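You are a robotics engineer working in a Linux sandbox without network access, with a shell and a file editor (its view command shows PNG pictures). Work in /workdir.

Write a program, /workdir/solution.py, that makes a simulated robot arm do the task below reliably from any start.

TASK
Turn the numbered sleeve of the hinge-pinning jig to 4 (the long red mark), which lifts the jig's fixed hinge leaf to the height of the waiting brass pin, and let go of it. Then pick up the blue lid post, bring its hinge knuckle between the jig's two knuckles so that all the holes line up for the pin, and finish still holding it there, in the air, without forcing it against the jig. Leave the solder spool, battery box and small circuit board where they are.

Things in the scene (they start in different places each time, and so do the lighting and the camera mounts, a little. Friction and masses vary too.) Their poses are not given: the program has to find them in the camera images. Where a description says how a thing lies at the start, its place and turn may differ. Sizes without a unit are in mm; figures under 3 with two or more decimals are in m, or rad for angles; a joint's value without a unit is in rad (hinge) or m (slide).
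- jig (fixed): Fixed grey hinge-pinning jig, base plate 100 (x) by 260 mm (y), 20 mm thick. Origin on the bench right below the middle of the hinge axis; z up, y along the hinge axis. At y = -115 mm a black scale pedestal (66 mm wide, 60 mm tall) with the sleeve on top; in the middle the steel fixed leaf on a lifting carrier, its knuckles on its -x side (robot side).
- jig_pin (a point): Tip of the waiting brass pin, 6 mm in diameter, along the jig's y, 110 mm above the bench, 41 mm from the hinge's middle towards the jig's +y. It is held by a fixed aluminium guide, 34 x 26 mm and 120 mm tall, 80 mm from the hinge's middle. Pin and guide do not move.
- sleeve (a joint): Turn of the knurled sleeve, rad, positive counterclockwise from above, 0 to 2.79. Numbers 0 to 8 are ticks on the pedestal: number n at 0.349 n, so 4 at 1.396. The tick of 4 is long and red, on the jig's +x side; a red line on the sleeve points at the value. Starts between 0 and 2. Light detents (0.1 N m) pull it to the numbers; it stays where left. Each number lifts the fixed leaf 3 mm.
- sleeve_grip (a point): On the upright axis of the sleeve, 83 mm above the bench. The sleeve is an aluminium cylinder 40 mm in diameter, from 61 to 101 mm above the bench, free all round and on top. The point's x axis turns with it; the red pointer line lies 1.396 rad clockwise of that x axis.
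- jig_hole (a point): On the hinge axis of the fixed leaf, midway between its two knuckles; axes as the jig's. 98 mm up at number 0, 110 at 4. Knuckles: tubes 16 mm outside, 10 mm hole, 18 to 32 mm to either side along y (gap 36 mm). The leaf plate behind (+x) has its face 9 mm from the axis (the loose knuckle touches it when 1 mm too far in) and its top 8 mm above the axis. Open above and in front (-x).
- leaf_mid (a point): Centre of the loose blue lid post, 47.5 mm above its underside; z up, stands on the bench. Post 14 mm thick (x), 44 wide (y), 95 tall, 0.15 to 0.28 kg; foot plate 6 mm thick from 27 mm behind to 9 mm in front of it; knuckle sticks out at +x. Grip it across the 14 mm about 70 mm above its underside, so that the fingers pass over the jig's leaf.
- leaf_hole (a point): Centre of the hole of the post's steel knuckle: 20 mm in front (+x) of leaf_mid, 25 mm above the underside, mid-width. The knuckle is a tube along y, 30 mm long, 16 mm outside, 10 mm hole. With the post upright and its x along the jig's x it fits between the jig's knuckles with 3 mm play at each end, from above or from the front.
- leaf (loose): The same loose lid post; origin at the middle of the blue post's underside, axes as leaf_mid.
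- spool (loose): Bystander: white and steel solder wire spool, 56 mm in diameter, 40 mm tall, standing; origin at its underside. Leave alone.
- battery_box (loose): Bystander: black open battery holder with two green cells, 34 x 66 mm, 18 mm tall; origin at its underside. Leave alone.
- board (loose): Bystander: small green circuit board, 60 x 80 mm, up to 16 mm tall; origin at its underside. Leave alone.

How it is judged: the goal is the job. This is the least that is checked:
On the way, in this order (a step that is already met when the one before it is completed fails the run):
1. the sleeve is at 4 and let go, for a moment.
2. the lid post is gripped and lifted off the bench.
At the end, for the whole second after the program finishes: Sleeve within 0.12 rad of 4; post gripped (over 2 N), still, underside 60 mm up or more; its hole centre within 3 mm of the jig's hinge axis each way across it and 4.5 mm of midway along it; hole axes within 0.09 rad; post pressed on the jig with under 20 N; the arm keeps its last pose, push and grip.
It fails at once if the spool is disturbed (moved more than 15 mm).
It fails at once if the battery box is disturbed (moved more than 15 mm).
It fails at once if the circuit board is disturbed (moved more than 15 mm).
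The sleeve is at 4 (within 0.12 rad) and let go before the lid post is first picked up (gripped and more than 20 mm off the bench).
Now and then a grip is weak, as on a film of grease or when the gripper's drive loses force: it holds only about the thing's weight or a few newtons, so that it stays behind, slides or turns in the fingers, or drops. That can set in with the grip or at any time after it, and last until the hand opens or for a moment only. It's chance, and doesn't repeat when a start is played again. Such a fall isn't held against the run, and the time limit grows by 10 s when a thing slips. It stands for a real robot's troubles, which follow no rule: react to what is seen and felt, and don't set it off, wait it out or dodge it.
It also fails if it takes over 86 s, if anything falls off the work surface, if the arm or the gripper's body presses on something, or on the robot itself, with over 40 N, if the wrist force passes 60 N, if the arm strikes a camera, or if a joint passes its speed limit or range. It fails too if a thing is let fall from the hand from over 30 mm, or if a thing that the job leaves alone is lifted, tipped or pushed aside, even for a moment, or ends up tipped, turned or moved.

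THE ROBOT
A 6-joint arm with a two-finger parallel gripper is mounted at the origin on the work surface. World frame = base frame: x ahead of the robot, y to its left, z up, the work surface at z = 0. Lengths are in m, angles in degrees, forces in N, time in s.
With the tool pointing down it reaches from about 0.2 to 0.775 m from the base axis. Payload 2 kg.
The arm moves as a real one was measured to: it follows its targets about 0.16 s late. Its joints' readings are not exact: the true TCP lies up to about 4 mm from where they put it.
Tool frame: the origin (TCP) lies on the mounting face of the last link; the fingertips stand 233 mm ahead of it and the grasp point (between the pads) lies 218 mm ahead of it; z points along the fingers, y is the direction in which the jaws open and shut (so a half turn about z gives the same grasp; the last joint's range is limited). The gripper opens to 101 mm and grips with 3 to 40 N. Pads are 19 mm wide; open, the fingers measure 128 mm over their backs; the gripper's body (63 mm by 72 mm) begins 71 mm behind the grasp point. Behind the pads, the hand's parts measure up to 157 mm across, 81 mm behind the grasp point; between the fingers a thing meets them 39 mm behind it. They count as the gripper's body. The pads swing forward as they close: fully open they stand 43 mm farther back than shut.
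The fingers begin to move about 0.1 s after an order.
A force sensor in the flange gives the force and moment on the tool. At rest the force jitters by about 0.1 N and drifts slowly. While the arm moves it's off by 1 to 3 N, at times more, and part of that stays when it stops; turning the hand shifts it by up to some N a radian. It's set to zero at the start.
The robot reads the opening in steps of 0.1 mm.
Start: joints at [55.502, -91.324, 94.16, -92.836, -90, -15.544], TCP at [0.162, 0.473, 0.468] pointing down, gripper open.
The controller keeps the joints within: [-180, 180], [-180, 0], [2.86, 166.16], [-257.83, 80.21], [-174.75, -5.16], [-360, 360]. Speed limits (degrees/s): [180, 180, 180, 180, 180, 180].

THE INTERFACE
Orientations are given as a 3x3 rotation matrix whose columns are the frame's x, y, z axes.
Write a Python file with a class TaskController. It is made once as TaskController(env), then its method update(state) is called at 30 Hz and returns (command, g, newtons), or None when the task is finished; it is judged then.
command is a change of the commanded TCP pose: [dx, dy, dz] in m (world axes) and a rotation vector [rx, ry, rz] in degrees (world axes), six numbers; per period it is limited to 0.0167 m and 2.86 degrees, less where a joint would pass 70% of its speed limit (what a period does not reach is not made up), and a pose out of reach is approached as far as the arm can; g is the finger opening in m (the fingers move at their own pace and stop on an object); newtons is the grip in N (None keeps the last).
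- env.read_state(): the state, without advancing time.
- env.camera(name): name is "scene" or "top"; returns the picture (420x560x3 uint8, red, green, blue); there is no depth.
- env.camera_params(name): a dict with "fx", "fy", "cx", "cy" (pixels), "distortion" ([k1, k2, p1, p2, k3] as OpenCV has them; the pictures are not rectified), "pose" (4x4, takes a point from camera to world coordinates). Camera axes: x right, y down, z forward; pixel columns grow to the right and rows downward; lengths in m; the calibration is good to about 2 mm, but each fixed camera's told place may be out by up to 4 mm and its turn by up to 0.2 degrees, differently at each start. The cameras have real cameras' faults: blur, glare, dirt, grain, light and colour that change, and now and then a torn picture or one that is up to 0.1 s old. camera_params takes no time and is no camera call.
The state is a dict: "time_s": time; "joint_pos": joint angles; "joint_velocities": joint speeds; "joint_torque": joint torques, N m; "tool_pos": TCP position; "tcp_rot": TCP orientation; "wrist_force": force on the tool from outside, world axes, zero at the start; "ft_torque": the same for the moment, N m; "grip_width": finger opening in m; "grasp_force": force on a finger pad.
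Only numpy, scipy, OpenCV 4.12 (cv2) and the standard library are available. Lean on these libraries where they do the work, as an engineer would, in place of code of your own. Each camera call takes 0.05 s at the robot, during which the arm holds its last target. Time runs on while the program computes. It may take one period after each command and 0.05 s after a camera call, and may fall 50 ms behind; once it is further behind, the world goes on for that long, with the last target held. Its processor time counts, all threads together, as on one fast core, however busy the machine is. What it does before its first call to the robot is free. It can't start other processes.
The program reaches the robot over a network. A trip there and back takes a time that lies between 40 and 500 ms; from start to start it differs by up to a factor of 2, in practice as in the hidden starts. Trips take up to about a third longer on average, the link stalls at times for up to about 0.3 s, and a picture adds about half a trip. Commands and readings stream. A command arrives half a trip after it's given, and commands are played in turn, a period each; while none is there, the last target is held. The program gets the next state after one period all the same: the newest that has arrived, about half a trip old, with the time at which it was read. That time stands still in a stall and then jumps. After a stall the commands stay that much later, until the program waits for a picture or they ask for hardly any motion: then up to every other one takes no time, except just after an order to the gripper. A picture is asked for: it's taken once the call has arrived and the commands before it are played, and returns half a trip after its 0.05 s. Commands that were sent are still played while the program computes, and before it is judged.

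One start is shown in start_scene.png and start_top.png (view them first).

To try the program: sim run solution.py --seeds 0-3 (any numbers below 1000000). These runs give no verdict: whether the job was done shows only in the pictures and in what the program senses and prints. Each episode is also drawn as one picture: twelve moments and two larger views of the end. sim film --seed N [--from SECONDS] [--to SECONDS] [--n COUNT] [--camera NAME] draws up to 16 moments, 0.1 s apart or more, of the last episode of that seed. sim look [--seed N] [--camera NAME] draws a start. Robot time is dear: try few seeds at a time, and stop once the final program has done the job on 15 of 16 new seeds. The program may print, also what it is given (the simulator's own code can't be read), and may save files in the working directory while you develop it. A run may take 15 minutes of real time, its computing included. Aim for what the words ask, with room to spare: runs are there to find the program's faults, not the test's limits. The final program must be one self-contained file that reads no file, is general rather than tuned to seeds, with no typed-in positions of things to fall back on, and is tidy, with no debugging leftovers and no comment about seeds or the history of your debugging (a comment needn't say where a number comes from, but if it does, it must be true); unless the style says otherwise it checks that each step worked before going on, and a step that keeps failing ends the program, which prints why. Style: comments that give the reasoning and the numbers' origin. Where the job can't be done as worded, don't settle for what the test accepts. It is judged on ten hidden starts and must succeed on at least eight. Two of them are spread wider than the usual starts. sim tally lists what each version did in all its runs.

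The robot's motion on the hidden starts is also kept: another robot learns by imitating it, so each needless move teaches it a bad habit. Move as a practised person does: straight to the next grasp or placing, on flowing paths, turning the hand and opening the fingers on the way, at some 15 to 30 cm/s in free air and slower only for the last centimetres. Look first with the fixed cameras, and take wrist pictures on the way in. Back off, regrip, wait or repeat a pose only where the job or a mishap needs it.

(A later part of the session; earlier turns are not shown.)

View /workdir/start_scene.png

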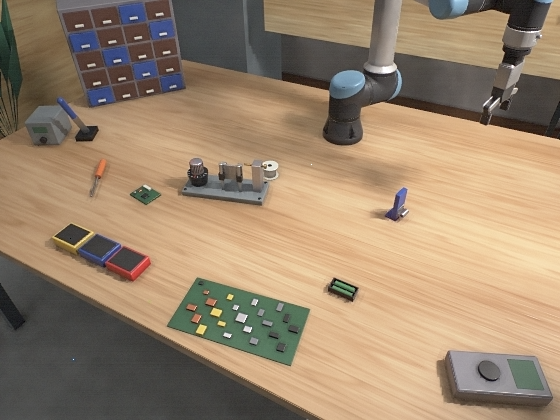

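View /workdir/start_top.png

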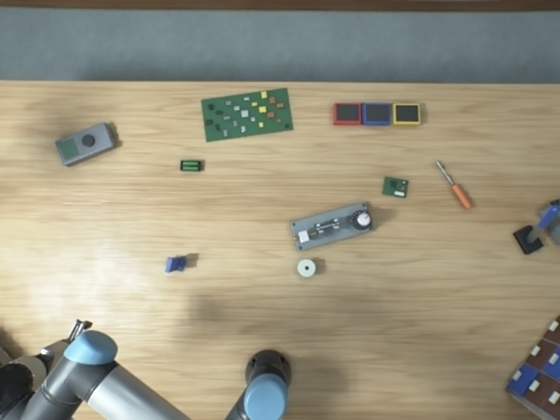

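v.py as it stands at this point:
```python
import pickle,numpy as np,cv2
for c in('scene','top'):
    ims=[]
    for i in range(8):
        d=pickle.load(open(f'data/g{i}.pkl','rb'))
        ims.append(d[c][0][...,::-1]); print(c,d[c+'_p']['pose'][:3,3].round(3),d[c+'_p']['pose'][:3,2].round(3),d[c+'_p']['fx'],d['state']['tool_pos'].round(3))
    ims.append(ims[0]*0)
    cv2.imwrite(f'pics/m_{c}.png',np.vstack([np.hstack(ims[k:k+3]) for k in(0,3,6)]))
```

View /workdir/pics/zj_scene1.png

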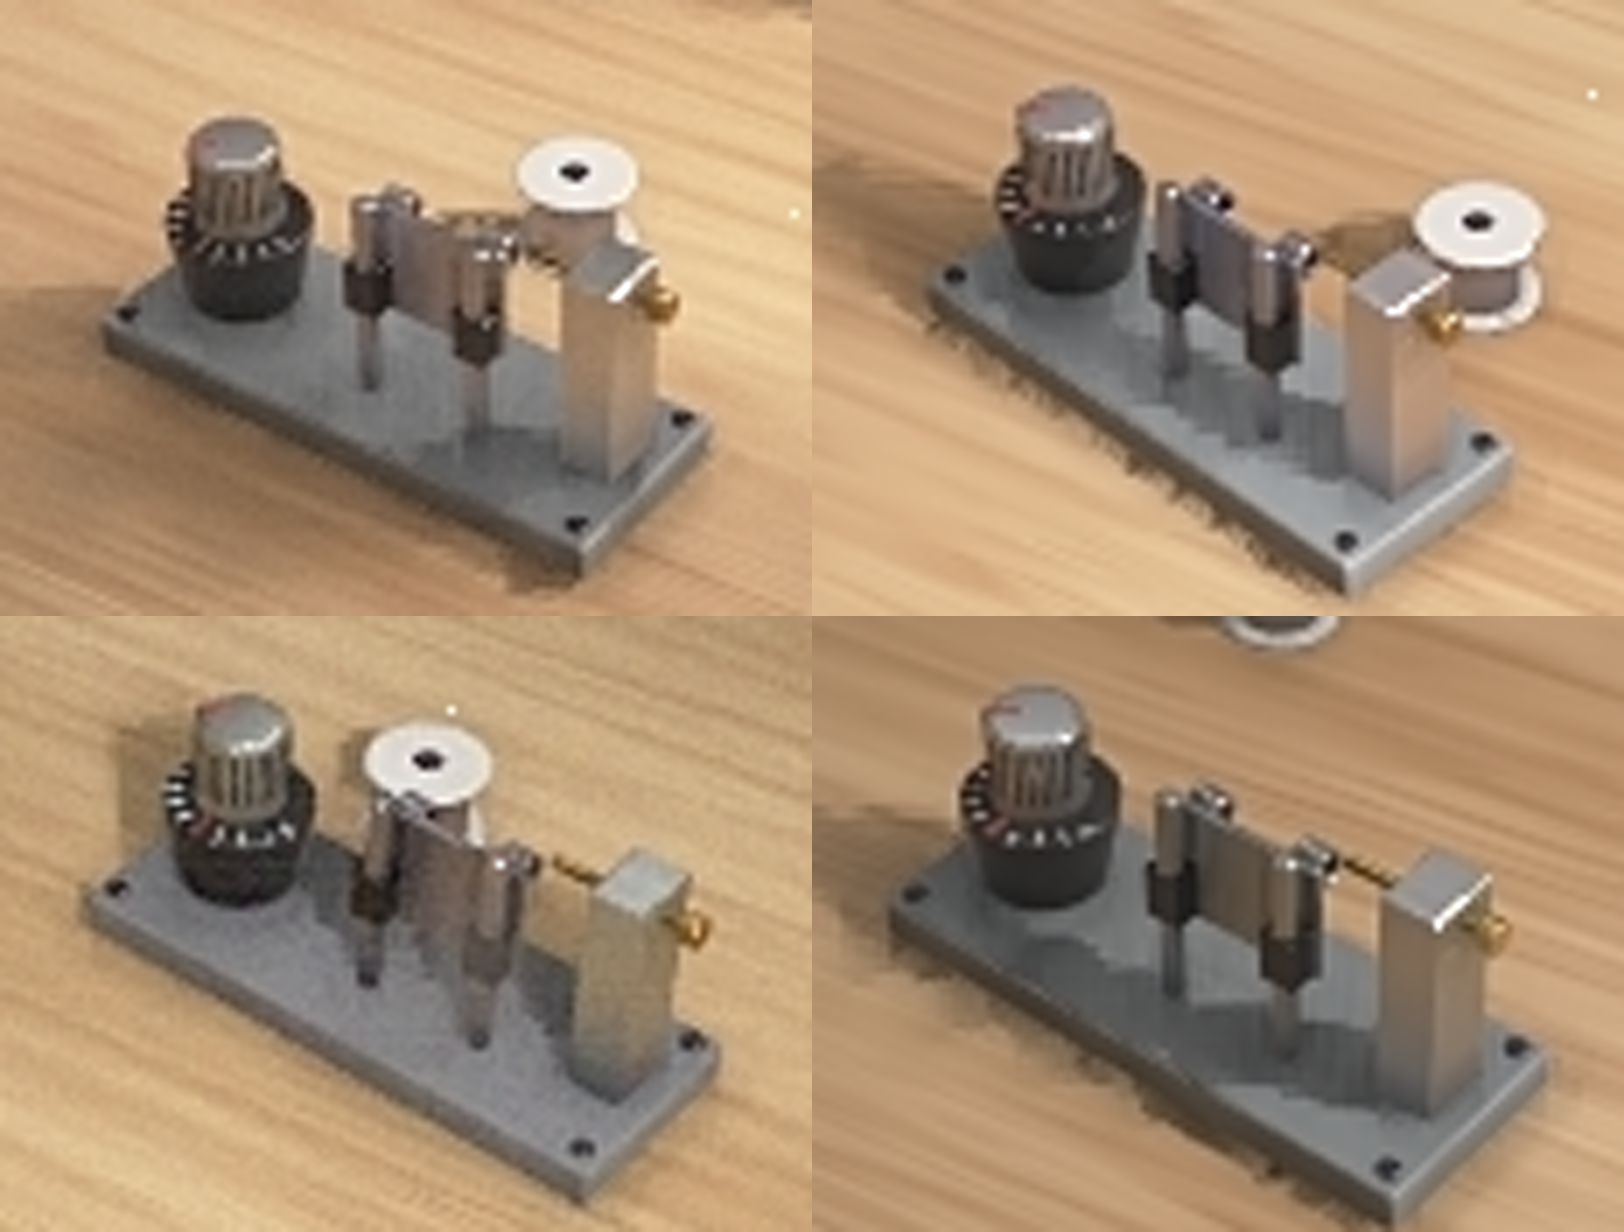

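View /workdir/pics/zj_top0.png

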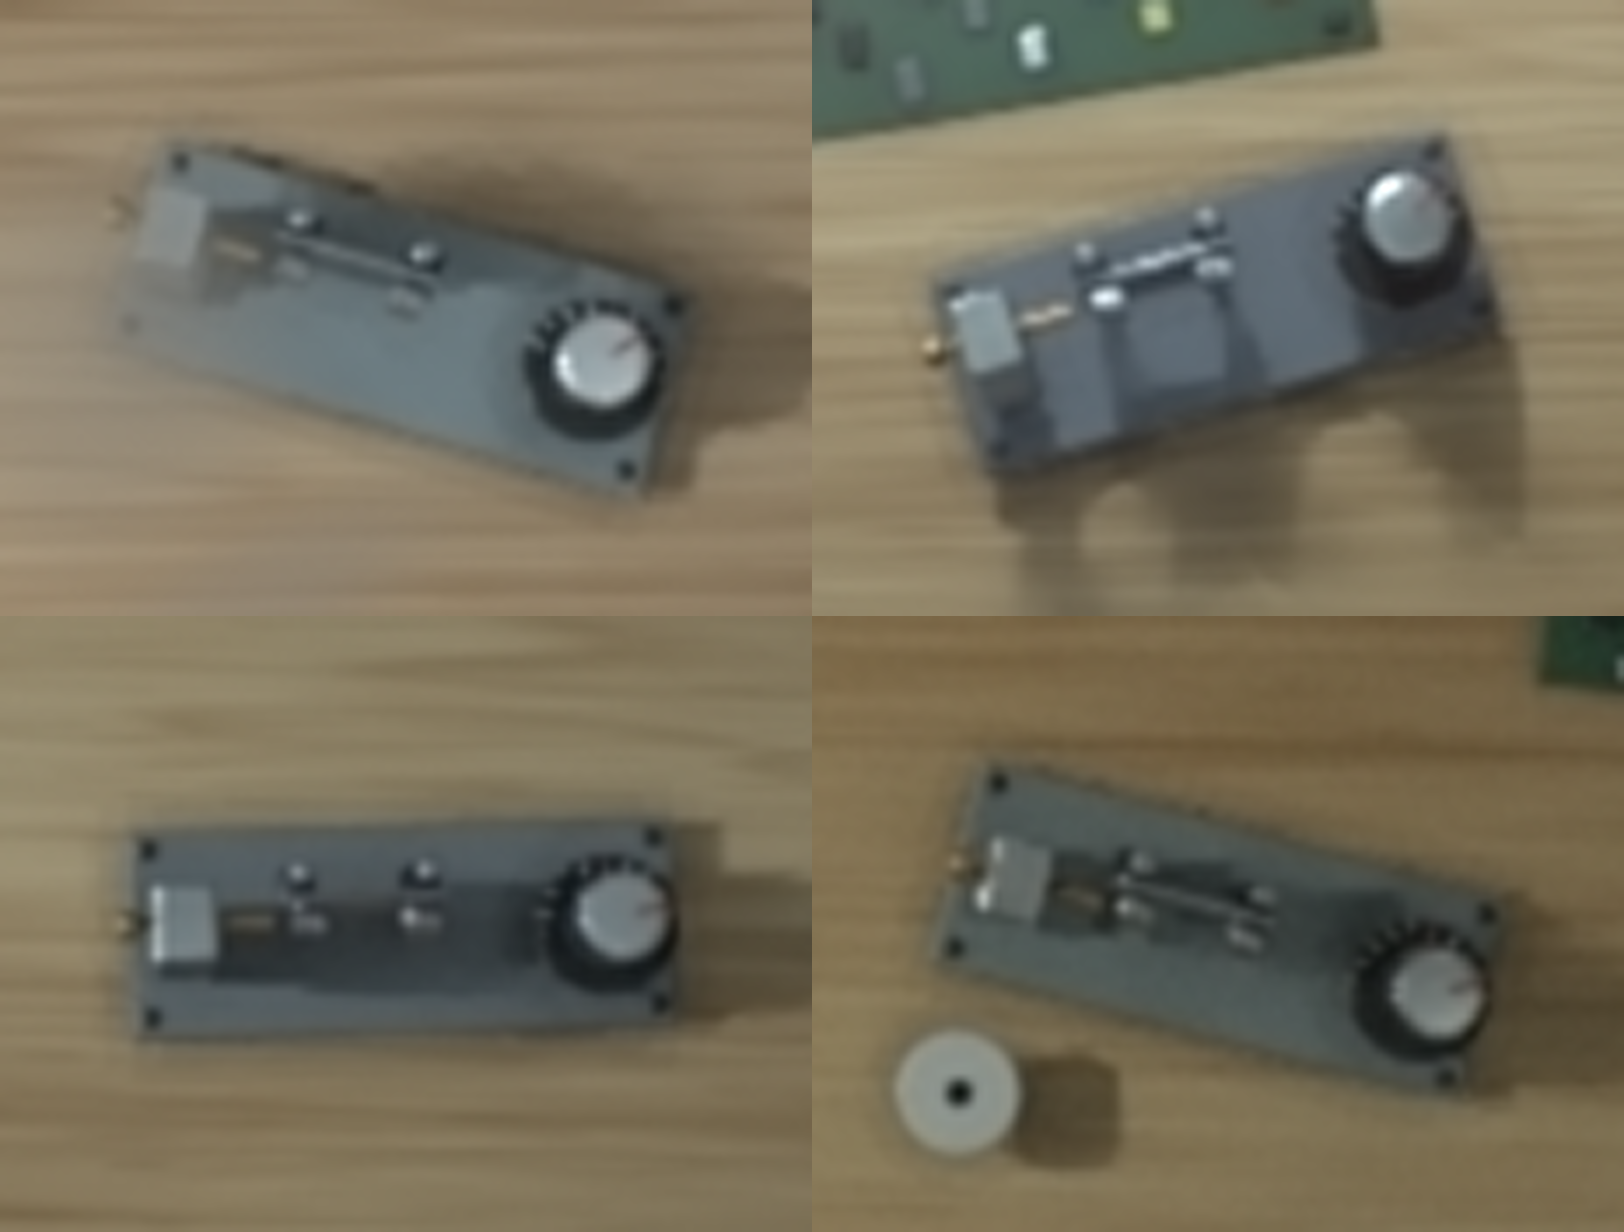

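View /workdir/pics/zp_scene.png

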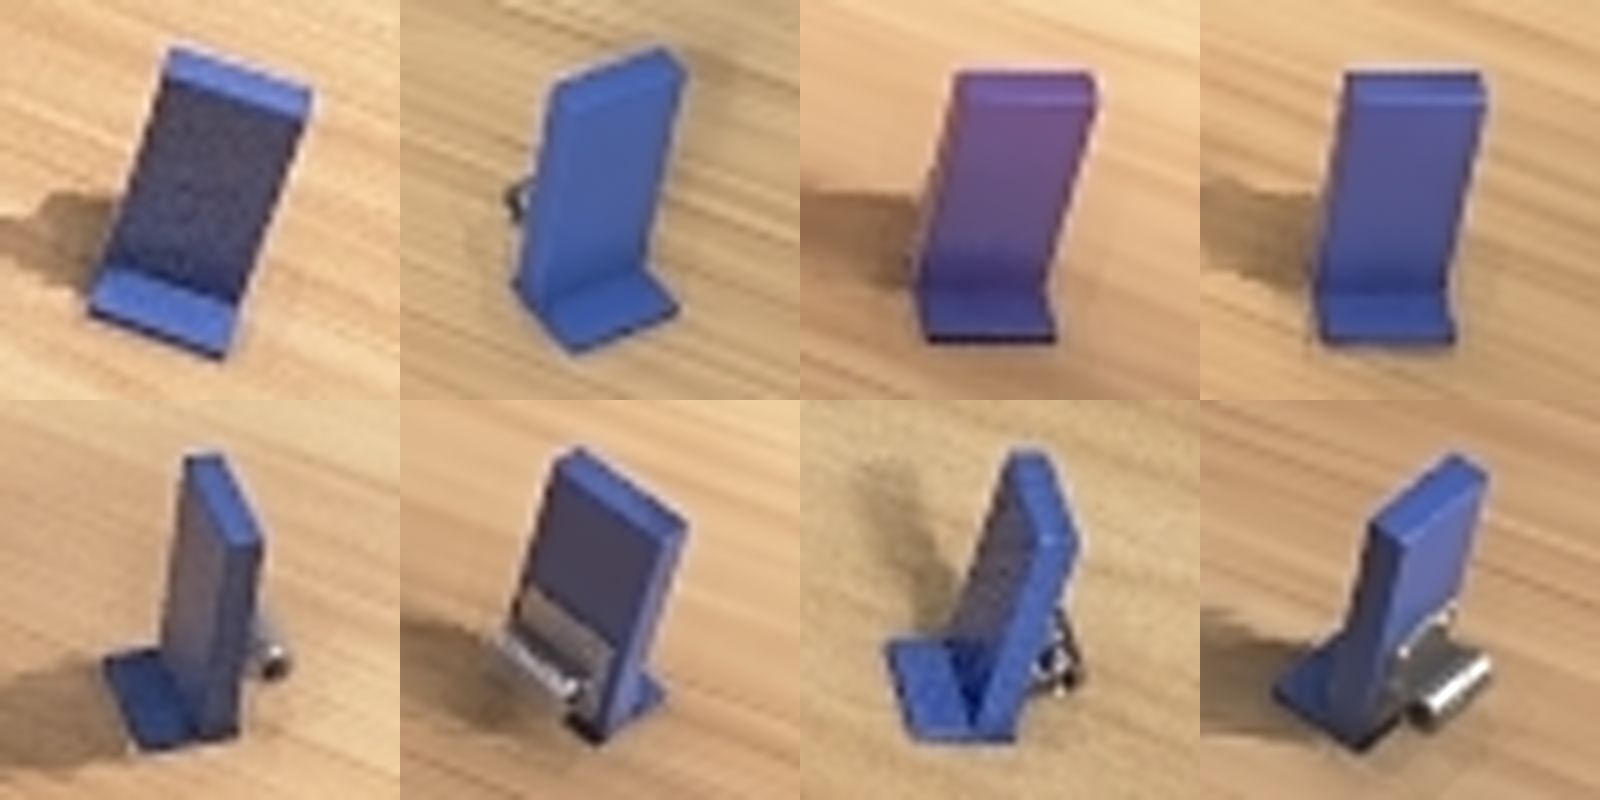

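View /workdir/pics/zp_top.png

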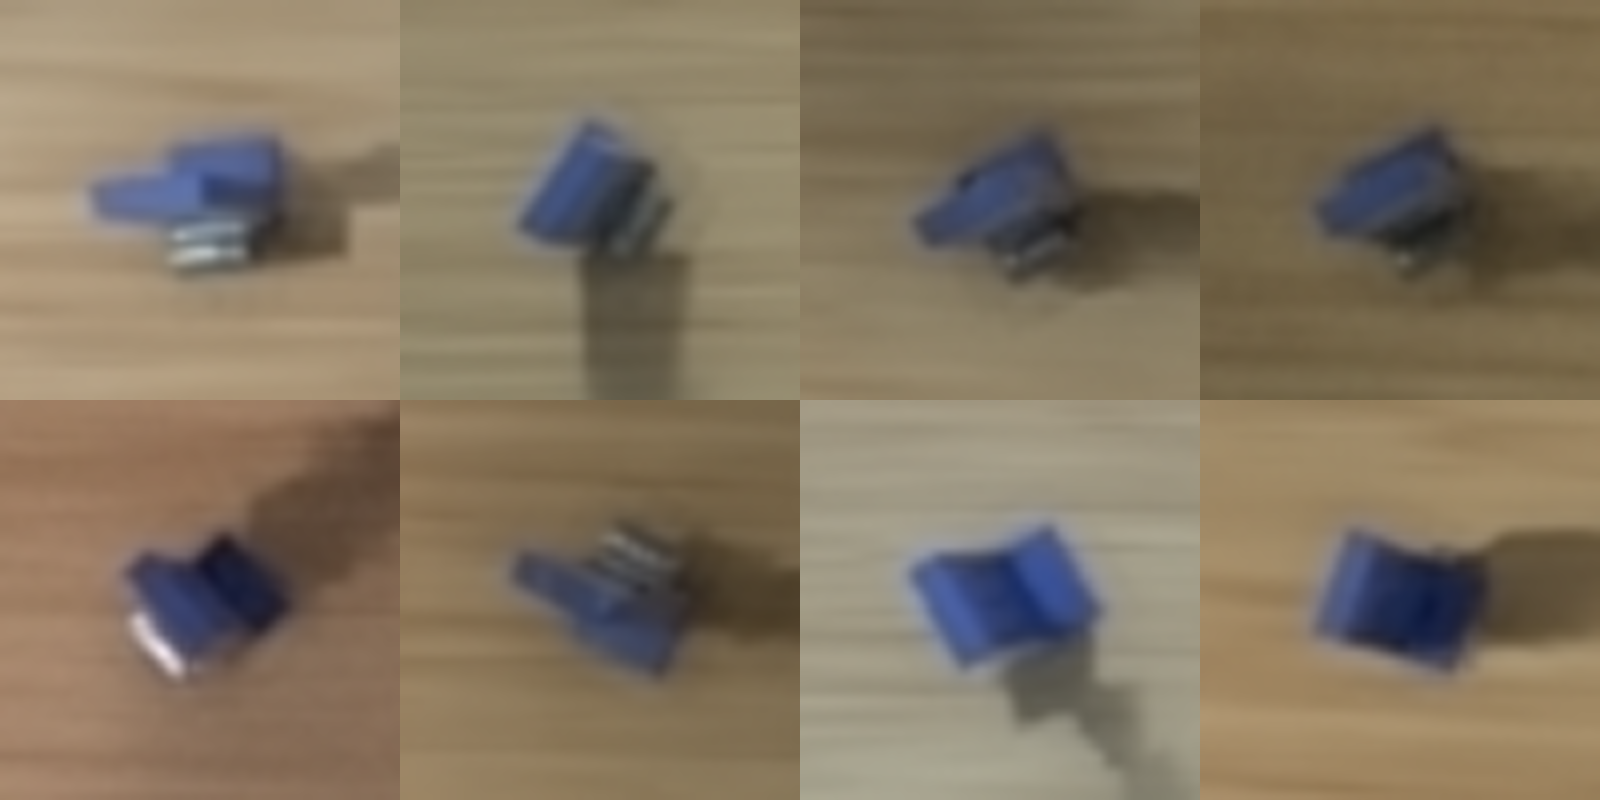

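```bash
cd /workdir; cat > vis.py <<'E'
import cv2
import numpy as np
from scipy.spatial.transform import Rotation

cv2.setNumThreads(1)
MM = 1e-3
UP = np.array([0.0, 0.0, 1.0])


# ---------------------------------------------------------------- geometry

def pose(position=(0, 0, 0), rotvec=(0, 0, 0)):
    """4x4 pose from a position and a rotation vector (rad)."""
    T = np.eye(4)
    T[:3, :3] = cv2.Rodrigues(np.array(rotvec, float))[0]
    T[:3, 3] = position
    return T


def apply(T, points):
    return np.asarray(points) @ T[:3, :3].T + T[:3, 3]


def yaw_of(T):
    return np.arctan2(T[1, 0], T[0, 0])


def wrap(angle):
    return (angle + np.pi) % (2 * np.pi) - np.pi


class Prism:
    """Convex part of a model: an outline (mm) drawn out along one axis."""

    def __init__(self, outline, axis, span):
        n = len(outline)
        self.points = MM * np.vstack([np.insert(np.array(outline, float), axis, end, axis=1) for end in span])
        self.low, self.high = self.points.min(0), self.points.max(0)
        self.faces = [np.arange(n), np.arange(n, 2 * n)]
        self.faces += [np.array([i, (i + 1) % n, (i + 1) % n + n, i + n]) for i in range(n)]
        self.centres = np.array([self.points[f].mean(0) for f in self.faces])
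        self.normals = self.centres - self.points.mean(0)
        # A box's faces each have a shade of their own; a round side has just one.
        self.shades = np.arange(n + 2) if n == 4 else np.minimum(np.arange(n + 2), 2)


def box(x, y, z):
    return Prism([(x[0], y[0]), (x[1], y[0]), (x[1], y[1]), (x[0], y[1])], 2, z)


def cylinder(centre, radius, span, axis=2):
    a = np.linspace(0, 2 * np.pi, 20 if radius > 10 else 10, endpoint=False)
    return Prism(np.c_[np.cos(a), np.sin(a)] * radius + centre, axis, span)


class Model:
    def __init__(self, parts):
        self.parts = parts
        self.points = np.vstack([p.points for p in parts])
        self.starts = np.cumsum([0] + [len(p.points) for p in parts])
        self.low = np.array([p.low for p in parts])
        self.high = np.array([p.high for p in parts])

    def polygons(self, eye):
        """(shade number, point indices) of the faces turned to the eye, farthest first."""
        below = self.high[:, None] <= self.low[None] + 1e-6
        beyond = (below & (eye > self.high)[:, None]).any(2) | (below.transpose(1, 0, 2) & (eye < self.low)[:, None]).any(2)
        must_precede = beyond & ~beyond.T
        left, shades, out = list(range(len(self.parts))), {}, []
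        while left:
            i = left.pop(int(np.argmin(must_precede[np.ix_(left, left)].sum(0))))
            part = self.parts[i]
            for k in np.flatnonzero(((eye - part.centres) * part.normals).sum(1) > 0):
                out.append((shades.setdefault((i, part.shades[k]), len(shades) + 1), part.faces[k] + self.starts[i]))
        return out


def jig_model(g=None):
    d = dict(x0=-50, x1=50, y0=-155, y1=105, sx0=-40, sx1=40, sy0=-145, sy1=95, sh=23, sr=5, pr=28, pz=50, cx=23, cy=30, ch=125, cr=5.5,gx=0, bz=62, bh=20, lz=60)
    d.update(g or {})
    globals()['GD']=d
    G = type('G', (), d)
    return Model(
        [box((G.x0, G.x1), (G.y0, G.y1), (0, 20))]
        + [cylinder((x, y), G.sr, (20, G.sh)) for x in (G.sx0, G.sx1) for y in (G.sy0, G.sy1)]
        + [cylinder((0, -115), G.pr, (20, G.pz)), cylinder((0, -115), 33, (G.pz, 60)), cylinder((0, -115), 20, (60, 101))]
        + [box((G.gx-17, G.gx+17), (67, 93), (20, 120))]
        + [cylinder((G.cx, y), G.cr, (20, G.ch)) for y in (-G.cy, G.cy)]
        + [box((9, 13), (-32, 32), (G.lz, 108))]
        + [cylinder((0, 100), 8, s, axis=1) for s in ((-32, -18), (18, 32))])

JIG = jig_model()
POST = Model([box((-27, 9), (-22, 22), (0, 6)), box((-7, 7), (-22, 22), (6, 95)),
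              box((7, 10), (-20, 20), (10, 45)), cylinder((20, 25), 8, (-15, 15), axis=1)])


class Camera:
    def __init__(self, params, blur):
        self.K = np.array([[params["fx"], 0, params["cx"]], [0, params["fy"], params["cy"]], [0, 0, 1]])
        self.distortion = np.array(params["distortion"], float)
        self.pose = np.array(params["pose"], float)
        self.from_world = np.linalg.inv(self.pose)
        self.blur = blur

    def project(self, points):
        points = np.asarray(points, float)
        p = apply(self.from_world, points.reshape(-1, 3))
        x, y = p[:, 0] / p[:, 2], p[:, 1] / p[:, 2]
        k1, k2, p1, p2, k3 = self.distortion
        r2 = x * x + y * y
        radial = 1 + r2 * (k1 + r2 * (k2 + r2 * k3))
        uv = np.c_[x * radial + 2 * p1 * x * y + p2 * (r2 + 2 * x * x), y * radial + p1 * (r2 + 2 * y * y) + 2 * p2 * x * y]
        return (uv * np.diag(self.K)[:2] + self.K[:2, 2]).reshape(points.shape[:-1] + (2,))

    def sample(self, picture, points):
        """The picture's values at a 2-D array of world points."""
        return cv2.remap(picture, self.project(points).astype(np.float32), None, cv2.INTER_LINEAR, borderMode=cv2.BORDER_REPLICATE)


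class Match:
    FINE = 5

    def __init__(self, camera, picture, model, T, margin=7, hidden=None):
        self.camera, self.model = camera, model
        uv = camera.project(apply(T, model.points))
        limit = np.array(picture.shape[1::-1])
        self.corner = np.clip(uv.min(0).astype(int) - margin, 0, limit - 8)
        end = np.clip(uv.max(0).astype(int) + margin + 1, self.corner + 8, limit)
        self.size = tuple(end - self.corner)
        self.patch = picture[self.corner[1]:end[1], self.corner[0]:end[0]].astype(np.float32)
        self.mask = np.ones(self.patch.shape[:2], np.float32)
        self.target = self.detail(self.patch).reshape(-1, 3)

    def detail(self, image):
        return image - 0.85*cv2.GaussianBlur(image, (0, 0), 2.5)

    def labels(self, T, polygons, model=None):
        uv = self.camera.project(apply(T, (model or self.model).points))
        uv = np.round(((uv - self.corner + 0.5) * self.FINE - 0.5) * 16).astype(np.int32)
        out = np.zeros((self.size[1] * self.FINE, self.size[0] * self.FINE), np.uint8)
        for shade, face in polygons:
            cv2.fillConvexPoly(out, uv[face], shade, shift=4)
        return out

    def soften(self, image):
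        return self.detail(cv2.GaussianBlur(image, (0, 0), self.camera.blur))

    def cover(self, T, polygons):
        """Share of each pixel that each shade covers, shape (rows, columns, shades)."""
        w, h = self.size
        n = max(s for s, _ in polygons) + 1
        if not hasattr(self,'cell'):
            self.cell=np.arange(h * w).reshape(h, w).repeat(self.FINE, 0).repeat(self.FINE, 1)
        counts = np.bincount((self.cell * n + self.labels(T, polygons)).ravel(), minlength=h * w * n)
        return counts.reshape(h, w, n).astype(np.float32) / self.FINE ** 2

    def paint(self, T, polygons, colours):
        lut=np.zeros((256,3),np.float32); lut[:len(colours)]=colours
        fine = cv2.LUT(cv2.cvtColor(self.labels(T, polygons),cv2.COLOR_GRAY2RGB), lut.reshape(1,256,3))
        return self.soften(cv2.resize(fine, self.size, interpolation=cv2.INTER_AREA)).reshape(-1, 3)

    def explain(self, T):
        polygons = self.model.polygons(apply(np.linalg.inv(T), self.camera.pose[:3, 3]))
        A = self.soften(self.cover(T, polygons))
        A = A.reshape(-1, A.shape[2])
        weight = self.mask.reshape(-1, 1)
        for _ in range(2):
            Aw = A * weight
            colours = np.linalg.solve(Aw.T @ A + 1e-3 * np.eye(A.shape[1],dtype=np.float32), Aw.T @ self.target)
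            residual = self.target - A @ colours
            cov = (residual * weight).T @ residual / weight.sum() + 0.5 * np.eye(3)
            whiten = np.linalg.inv(np.linalg.cholesky(cov)).T.astype(np.float32)
            weight = self.mask.reshape(-1, 1) / (1 + ((residual @ whiten) ** 2).sum(1, keepdims=True) / 9)
        m=self.mask.reshape(-1,1)
        self.cost = np.linalg.slogdet((residual*m).T @ residual / m.sum() + 0.5 * np.eye(3))[1]
        return polygons, colours, residual, whiten, weight

    def fit(self, place, q, steps, rounds=8):
        q = np.array(q, float)
        for _ in range(rounds):
            polygons, colours, residual, whiten, weight = self.explain(place(q))
            root = np.sqrt(weight)
            J = np.array([(((self.paint(place(q + d), polygons, colours) - self.paint(place(q - d), polygons, colours)) @ whiten) * root).ravel() / 2
                          for d in np.diag(steps)])
            move = np.linalg.solve(J @ J.T + 1e-2 * np.eye(len(q)), J @ (residual @ whiten * root).ravel())
            q += np.clip(1.4*move, -4, 4) * steps
            if np.abs(move).max() < 0.08:
                break
        self.explain(place(q))
        return q


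def on_bench(q):
    return pose((q[0], q[1], 0), (0, 0, q[2]))


def bench_grid(cell, z):
    x, y = np.meshgrid(np.arange(0.0, 0.85, cell), np.arange(-0.7, 0.7, cell), indexing="ij")
    return np.dstack([x, y, np.full_like(x, z)])


def coolness(picture):
    """Log ratio of blue to red, relative to the bench's."""
    p = picture.astype(np.float32) + 8
    c = np.log(p[..., 2] / p[..., 0])
    return c - cv2.resize(cv2.medianBlur(np.clip(c[::4,::4]*100+128,0,255).astype(np.uint8),31).astype(np.float32)/100-1.28,c.shape[::-1])


def spot_jig(camera, picture):
    cell = 0.004
    grid = bench_grid(cell, 0.02)
    cool = np.clip(camera.sample(coolness(picture), grid), 0, 0.5)
    light = camera.sample(np.log(picture.astype(np.float32).mean(2) + 8), grid)
    u, v = np.meshgrid(*2 * [np.arange(-45, 46) * cell], indexing="ij")
    best = (-np.inf, None)
    for yaw in np.radians(np.arange(-90, 90, 4)):
        x, y = u * np.cos(yaw) + v * np.sin(yaw), v * np.cos(yaw) - u * np.sin(yaw)
        plate = (abs(x) < 0.05) & (abs(y) < 0.13)
        rim = (abs(x) < 0.066) & (abs(y) < 0.146) & ~plate
        kernel = (plate / plate.sum() - rim / rim.sum()).astype(np.float32)
        score = cv2.filter2D(cool, -1, kernel) - 0.2*cv2.filter2D(light, -1, kernel)
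        score[np.hypot(grid[..., 0], grid[..., 1]) > 0.775] = -1
        i = np.unravel_index(score.argmax(), score.shape)
        if score[i] > best[0]:
            best = (score[i], np.r_[grid[i][:2] + 0.025 * np.array([-np.sin(yaw), np.cos(yaw)]), yaw])
    return best
E
cat > t1.py <<'E'
from vis import *
import vis,pickle,time
D=[pickle.load(open(f'data/g{i}.pkl','rb')) for i in range(8)]
def overlay(m,T,s=7):
    im=cv2.resize(m.patch.astype(np.uint8)[...,::-1].copy(),None,fx=m.FINE,fy=m.FINE,interpolation=cv2.INTER_CUBIC)
    L=m.labels(T,m.model.polygons(apply(np.linalg.inv(T),m.camera.pose[:3,3])))
    e=(L!=np.roll(L,1,0))|(L!=np.roll(L,1,1)); im[e]=im[e]*0.4+np.array([0,153,0])
    return im
def tile(ims,n,h,w):
    ims=[cv2.copyMakeBorder(i[:h,:w],0,max(0,h-i.shape[0]),0,max(0,w-i.shape[1]),0) for i in ims]
    while len(ims)%n: ims.append(ims[0]*0)
    return np.vstack([np.hstack(ims[k:k+n]) for k in range(0,len(ims),n)])
if __name__=='__main__':
  ims=[];R=[]
  for d in D:
    t=time.time()
    top=Camera(d['top_p'],0.9);sc=Camera(d['scene_p'],0.45)
    s,q0=spot_jig(top,d['top'][0]);t1=time.time()
    out=[]
    for cam,n in((top,'top'),(sc,'scene')):
        m=Match(cam,np.mean(d[n],0),JIG,on_bench(q0)); q=m.fit(on_bench,q0,np.array([.001,.001,.008]),15);out.append(q); q0=q
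        ims.append(overlay(m,on_bench(q))); R.append((m,q))
    print(round(s,2),out[0].round(4),((out[1]-out[0])*[1e3,1e3,57.3]).round(2),t1-t,time.time()-t1)
  cv2.imwrite('pics/o.png',tile(ims[:12],3,440,600))
  pickle.dump(R,open('data/R.pkl','wb'))
E
OPENBLAS_NUM_THREADS=1 python3 t1.py
```

View /workdir/pics/o.png

```text
0.3 [ 0.6168 -0.0442 -0.3029] [-10.82  -0.48  -0.07] 0.6002638339996338 0.6048731803894043
0.35 [0.6685 0.0335 0.2715] [ 5.63 -2.93 -0.41] 0.5869793891906738 0.5027077198028564
0.4 [ 0.5801 -0.1175  0.0382] [0.85 4.65 0.26] 0.5352709293365479 0.33738017082214355
0.4 [ 0.4523 -0.1471 -0.2622] [-1.08  8.04  0.7 ] 0.5396111011505127 0.4360508918762207
0.36 [ 0.4732 -0.085  -0.0876] [3.62 2.71 0.66] 0.5344278812408447 0.428661584854126
0.39 [ 0.5204 -0.0399 -0.2629] [0.34 1.49 0.18] 0.5634253025054932 0.3180115222930908
0.34 [ 0.4638  0.0506 -0.1444] [ 0.04 -1.1   0.59] 0.6136057376861572 0.30631422996520996
0.39 [ 0.5702  0.0105 -0.1668] [-1.85  4.95 -0.42] 0.5928854942321777 0.49975061416625977
```

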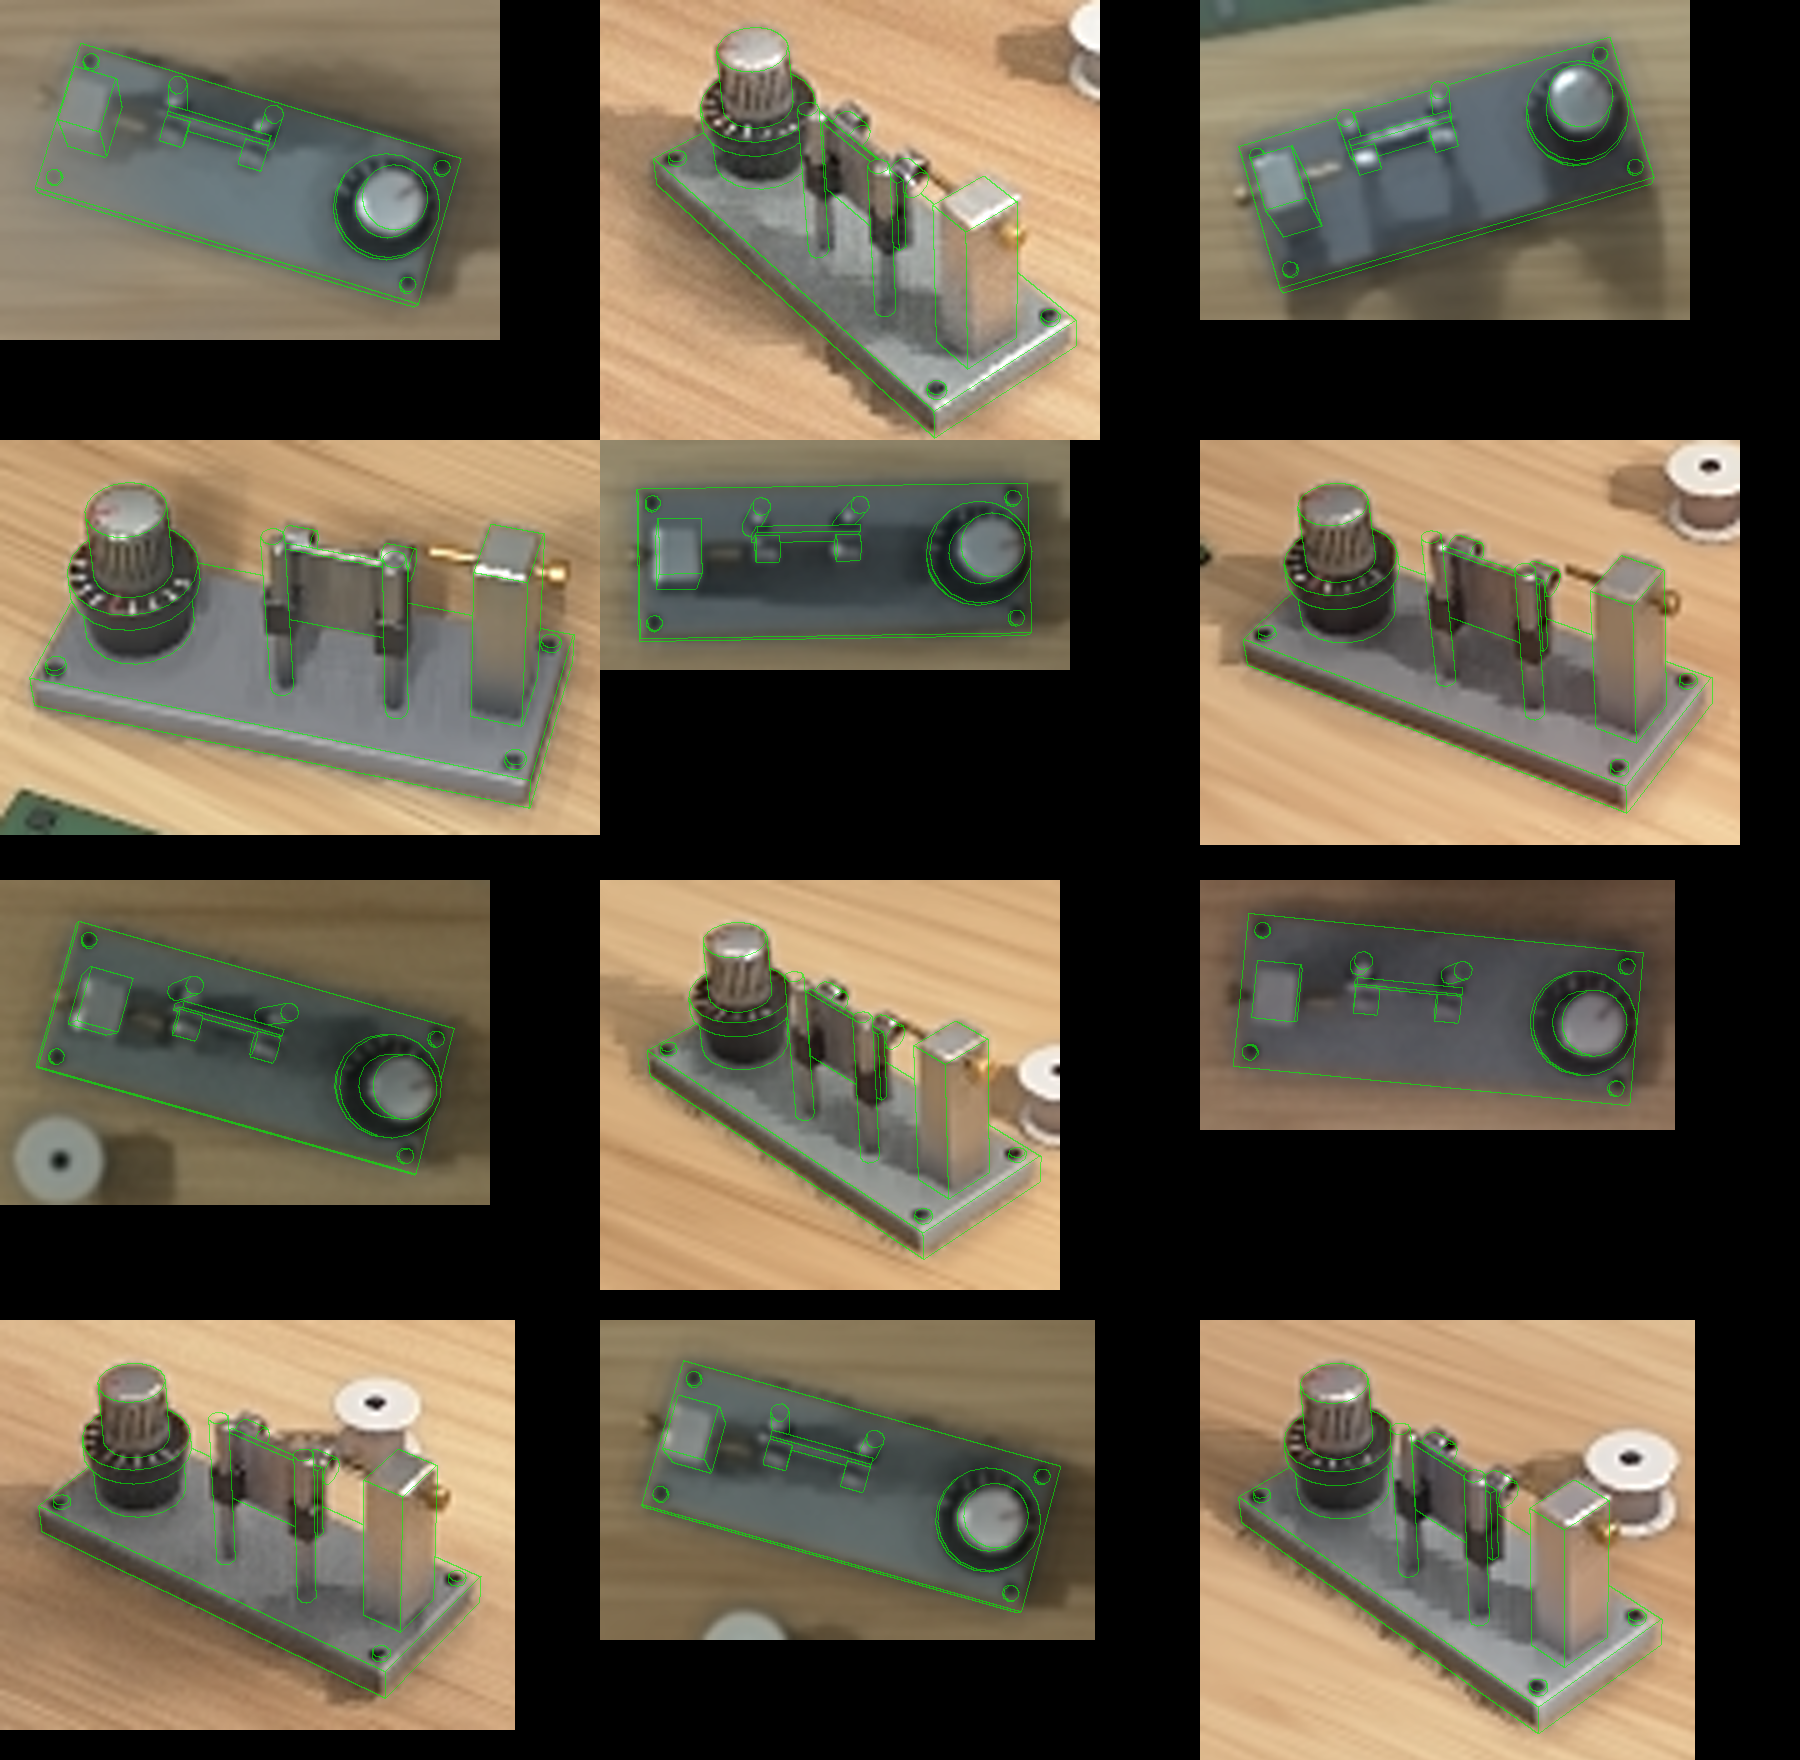

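```bash
cd /workdir; cat > t2.py <<'E'
from t1 import *
R=pickle.load(open('data/R.pkl','rb'))
g=dict(vis.GD)
def tot(g,idx=None):
    M=jig_model(g);c=0
    for m,q in R:
        m.model=M;m.explain(on_bench(q));c+=m.cost
    return c/len(R)
for k,bl in((0,(.6,.75,.9,1.05,1.2)),(1,(.25,.35,.45,.55,.7))):
    cs=[]
    for b in bl:
        for m,q in R[k::2]: m.camera.blur=b
        cs.append(tot(g))
    print(np.round(cs,3))
    for m,q in R[k::2]: m.camera.blur=bl[np.argmin(cs)]
for it in range(3):
    c0=tot(g)
    for k in 'x0 x1 y0 y1 sx0 sx1 sy0 sy1 sh sr pr pz cx cy ch cr lz'.split():
        st=(2 if k in('pz','ch','lz') else .5)
        for s in(st,-st):
            while (c:=tot({**g,k:g[k]+s}))<c0: c0=c;g[k]+=s
    for i,(m,q) in enumerate(R):
        m.model=jig_model(g);R[i]=(m,m.fit(on_bench,q,np.array([.001,.001,.008])))
    print(c0,g)
print([round((R[i+1][1][2]-R[i][1][2])*57.3,2) for i in range(0,16,2)])
E
OPENBLAS_NUM_THREADS=1 python3 t2.py
```

```text
[7.571 7.506 7.449 7.394 7.341]
[7.399 7.386 7.341 7.29  7.233]
7.148328711733765 {'x0': -48.5, 'x1': 52.0, 'y0': -154.5, 'y1': 104.0, 'sx0': -39.0, 'sx1': 43.5, 'sy0': -146.0, 'sy1': 95, 'sh': 23, 'sr': 5, 'pr': 25.0, 'pz': 54, 'cx': 17.0, 'cy': 28.0, 'ch': 121, 'cr': 6.0, 'gx': 0, 'bz': 62, 'bh': 20, 'lz': 60}
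7.094006619294597 {'x0': -47.0, 'x1': 53.0, 'y0': -154.5, 'y1': 104.0, 'sx0': -38.5, 'sx1': 44.0, 'sy0': -146.0, 'sy1': 95, 'sh': 22.0, 'sr': 5.5, 'pr': 25.0, 'pz': 56, 'cx': 18.0, 'cy': 27.5, 'ch': 119, 'cr': 6.0, 'gx': 0, 'bz': 62, 'bh': 20, 'lz': 60}
7.067554192609552 {'x0': -46.5, 'x1': 53.5, 'y0': -155.0, 'y1': 103.5, 'sx0': -37.5, 'sx1': 44.5, 'sy0': -145.5, 'sy1': 95, 'sh': 22.0, 'sr': 5.5, 'pr': 25.5, 'pz': 56, 'cx': 19.0, 'cy': 27.5, 'ch': 119, 'cr': 6.0, 'gx': 0, 'bz': 62, 'bh': 20, 'lz': 60}
[np.float64(0.17), np.float64(0.1), np.float64(0.17), np.float64(0.24), np.float64(0.11), np.float64(0.29), np.float64(0.57), np.float64(-0.43)]
```

```bash
cd /workdir; cat > t2.py <<'E'
from t1 import *
R=pickle.load(open('data/R.pkl','rb'))
g=dict(vis.GD);g.update({'x0': -45, 'x1': 55, 'y0': -155.0, 'y1': 105, 'sx0': -36, 'sx1': 46, 'sy0': -146, 'sy1': 96, 'sh': 22.0, 'sr': 5.5, 'pr': 25.5, 'pz': 56, 'cx': 21.0, 'cy': 27.5, 'ch': 119, 'cr': 6.0})
def tot(g,idx=None):
    M=jig_model(g);c=0
    for m,q in R:
        m.model=M;m.explain(on_bench(q));c+=m.cost
    return c/len(R)
for m,q in R[0::2]: m.camera.blur=1.1
for m,q in R[1::2]: m.camera.blur=.6
for it in range(4):
    for i,(m,q) in enumerate(R):
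        m.model=jig_model(g);R[i]=(m,m.fit(on_bench,q,np.array([.001,.001,.008]),14))
    c0=tot(g)
    for k in 'x0 x1 y0 y1 sx0 sx1 sy0 sy1 sh sr pr pz cx cy ch cr lz gx'.split():
        st=(2 if k in('pz','ch','lz') else .5)
        for s in(st,-st):
            while (c:=tot({**g,k:g[k]+s}))<c0: c0=c;g[k]+=s
    print(c0,g)
for k,bl in((0,(.9,1.2,1.5,1.8)),(1,(.45,.6,.8,1.,1.3))):
    cs=[]
    for b in bl:
        for m,q in R[k::2]: m.camera.blur=b
        cs.append(tot(g))
    print(np.round(cs,3))
print(np.array([(R[i+1][1]-R[i][1])*[1e3,1e3,57.3] for i in range(0,16,2)]).round(2))
cv2.imwrite('pics/o.png',tile([overlay(m,on_bench(q)) for m,q in R[2:8]],3,440,600))
for d in D:
  for c in('scene','top'): print([np.round(cv2.phaseCorrelate(d[c][0][...,1].astype('f'),i[...,1].astype('f'))[0],2).tolist() for i in d[c][1:]],[i.mean().round(1) for i in d[c]])
E
OPENBLAS_NUM_THREADS=1 python3 t2.py
```

View /workdir/pics/o.png

```text
7.1220902223911695 {'x0': -45, 'x1': 55, 'y0': -154.0, 'y1': 104.5, 'sx0': -36, 'sx1': 46, 'sy0': -146, 'sy1': 95.0, 'sh': 21.5, 'sr': 5.5, 'pr': 26.0, 'pz': 54, 'cx': 20.0, 'cy': 27.5, 'ch': 119, 'cr': 6.0, 'gx': 0, 'bz': 62, 'bh': 20, 'lz': 58}
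7.121201036881266 {'x0': -45, 'x1': 55, 'y0': -154.5, 'y1': 104.0, 'sx0': -36, 'sx1': 45.5, 'sy0': -145.5, 'sy1': 95.0, 'sh': 21.5, 'sr': 5.5, 'pr': 26.0, 'pz': 54, 'cx': 20.0, 'cy': 27.5, 'ch': 119, 'cr': 5.5, 'gx': 0, 'bz': 62, 'bh': 20, 'lz': 58}
7.120470782899487 {'x0': -45, 'x1': 55, 'y0': -154.0, 'y1': 104.0, 'sx0': -35.5, 'sx1': 45.5, 'sy0': -145.5, 'sy1': 95.0, 'sh': 21.5, 'sr': 5.5, 'pr': 26.0, 'pz': 54, 'cx': 20.5, 'cy': 27.5, 'ch': 119, 'cr': 5.5, 'gx': 0, 'bz': 62, 'bh': 20, 'lz': 58}
7.1207612917716805 {'x0': -45, 'x1': 55, 'y0': -154.0, 'y1': 104.0, 'sx0': -35.5, 'sx1': 45.5, 'sy0': -145.5, 'sy1': 95.0, 'sh': 21.5, 'sr': 5.5, 'pr': 26.0, 'pz': 54, 'cx': 20.5, 'cy': 27.5, 'ch': 119, 'cr': 5.5, 'gx': 0, 'bz': 62, 'bh': 20, 'lz': 58}
[7.183 7.091 7.008 6.941]
[7.019 6.941 6.869 6.813 6.755]
[[-9.81 -3.12  0.26]
 [ 6.97 -3.17  0.16]
 [ 2.26  2.99  0.11]
 [-0.64  5.9   0.05]
 [ 5.29  1.07 -0.11]
 [ 1.03 -1.05  0.42]
 [ 0.5  -2.9   0.29]
 [-0.42  3.29 -0.25]]
[[-0.01, -0.01], [-0.01, -0.02], [-0.03, -0.01]] [np.float64(136.8), np.float64(135.6), np.float64(138.4), np.float64(139.3)]
[[0.0, 0.0], [0.0, -0.0], [0.0, 0.0]] [np.float64(112.3), np.float64(112.1), np.float64(111.6), np.float64(111.6)]
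[[-0.0, -0.0], [0.0, -0.0], [0.0, 0.0]] [np.float64(139.0), np.float64(133.2), np.float64(126.5), np.float64(121.0)]
[[0.0, 0.0], [0.01, 0.01], [0.01, 0.01]] [np.float64(103.5), np.float64(104.9), np.float64(101.3), np.float64(104.9)]
[[-0.0, 0.0], [0.0, 0.0], [0.0, 0.0]] [np.float64(140.6), np.float64(120.8), np.float64(133.7), np.float64(133.7)]
[[-0.01, -0.01], [-0.01, -0.01], [-0.0, -0.0]] [np.float64(109.0), np.float64(108.9), np.float64(109.0), np.float64(103.8)]
[[-0.0, -0.0], [0.0, -0.0], [0.0, -0.0]] [np.float64(128.4), np.float64(134.0), np.float64(133.5), np.float64(134.4)]
[[0.01, 0.02], [0.0, -0.01], [0.01, 0.01]] [np.float64(91.1), np.float64(91.2), np.float64(91.2), np.float64(91.1)]
[[-0.01, 0.0], [-0.01, -0.01], [-0.0, -0.0]] [np.float64(144.2), np.float64(134.5), np.float64(147.4), np.float64(111.6)]
[[0.01, -0.01], [0.02, -0.0], [-0.0, -0.0]] [np.float64(97.7), np.float64(97.2), np.float64(98.5), np.float64(99.8)]
[[0.0, -0.01], [0.0, 0.01], [0.0, 0.01]] [np.float64(137.1), np.float64(114.7), np.float64(141.3), np.float64(141.0)]
[[-0.0, -0.01], [-0.0, 0.0], [0.0, -0.0]] [np.float64(98.4), np.float64(98.7), np.float64(99.0), np.float64(102.0)]
[[-0.01, 0.01], [0.0, 0.0], [-0.0, 0.01]] [np.float64(142.2), np.float64(129.5), np.float64(123.6), np.float64(121.9)]
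[[-0.0, 0.0], [-0.0, 0.01], [0.01, 0.02]] [np.float64(128.1), np.float64(125.3), np.float64(125.6), np.float64(129.8)]
[[-0.0, 0.0], [0.0, -0.0], [-0.0, -0.0]] [np.float64(103.5), np.float64(108.8), np.float64(108.7), np.float64(122.0)]
[[0.0, -0.0], [0.01, -0.0], [0.01, 0.01]] [np.float64(102.7), np.float64(106.6), np.float64(98.8), np.float64(104.6)]
```

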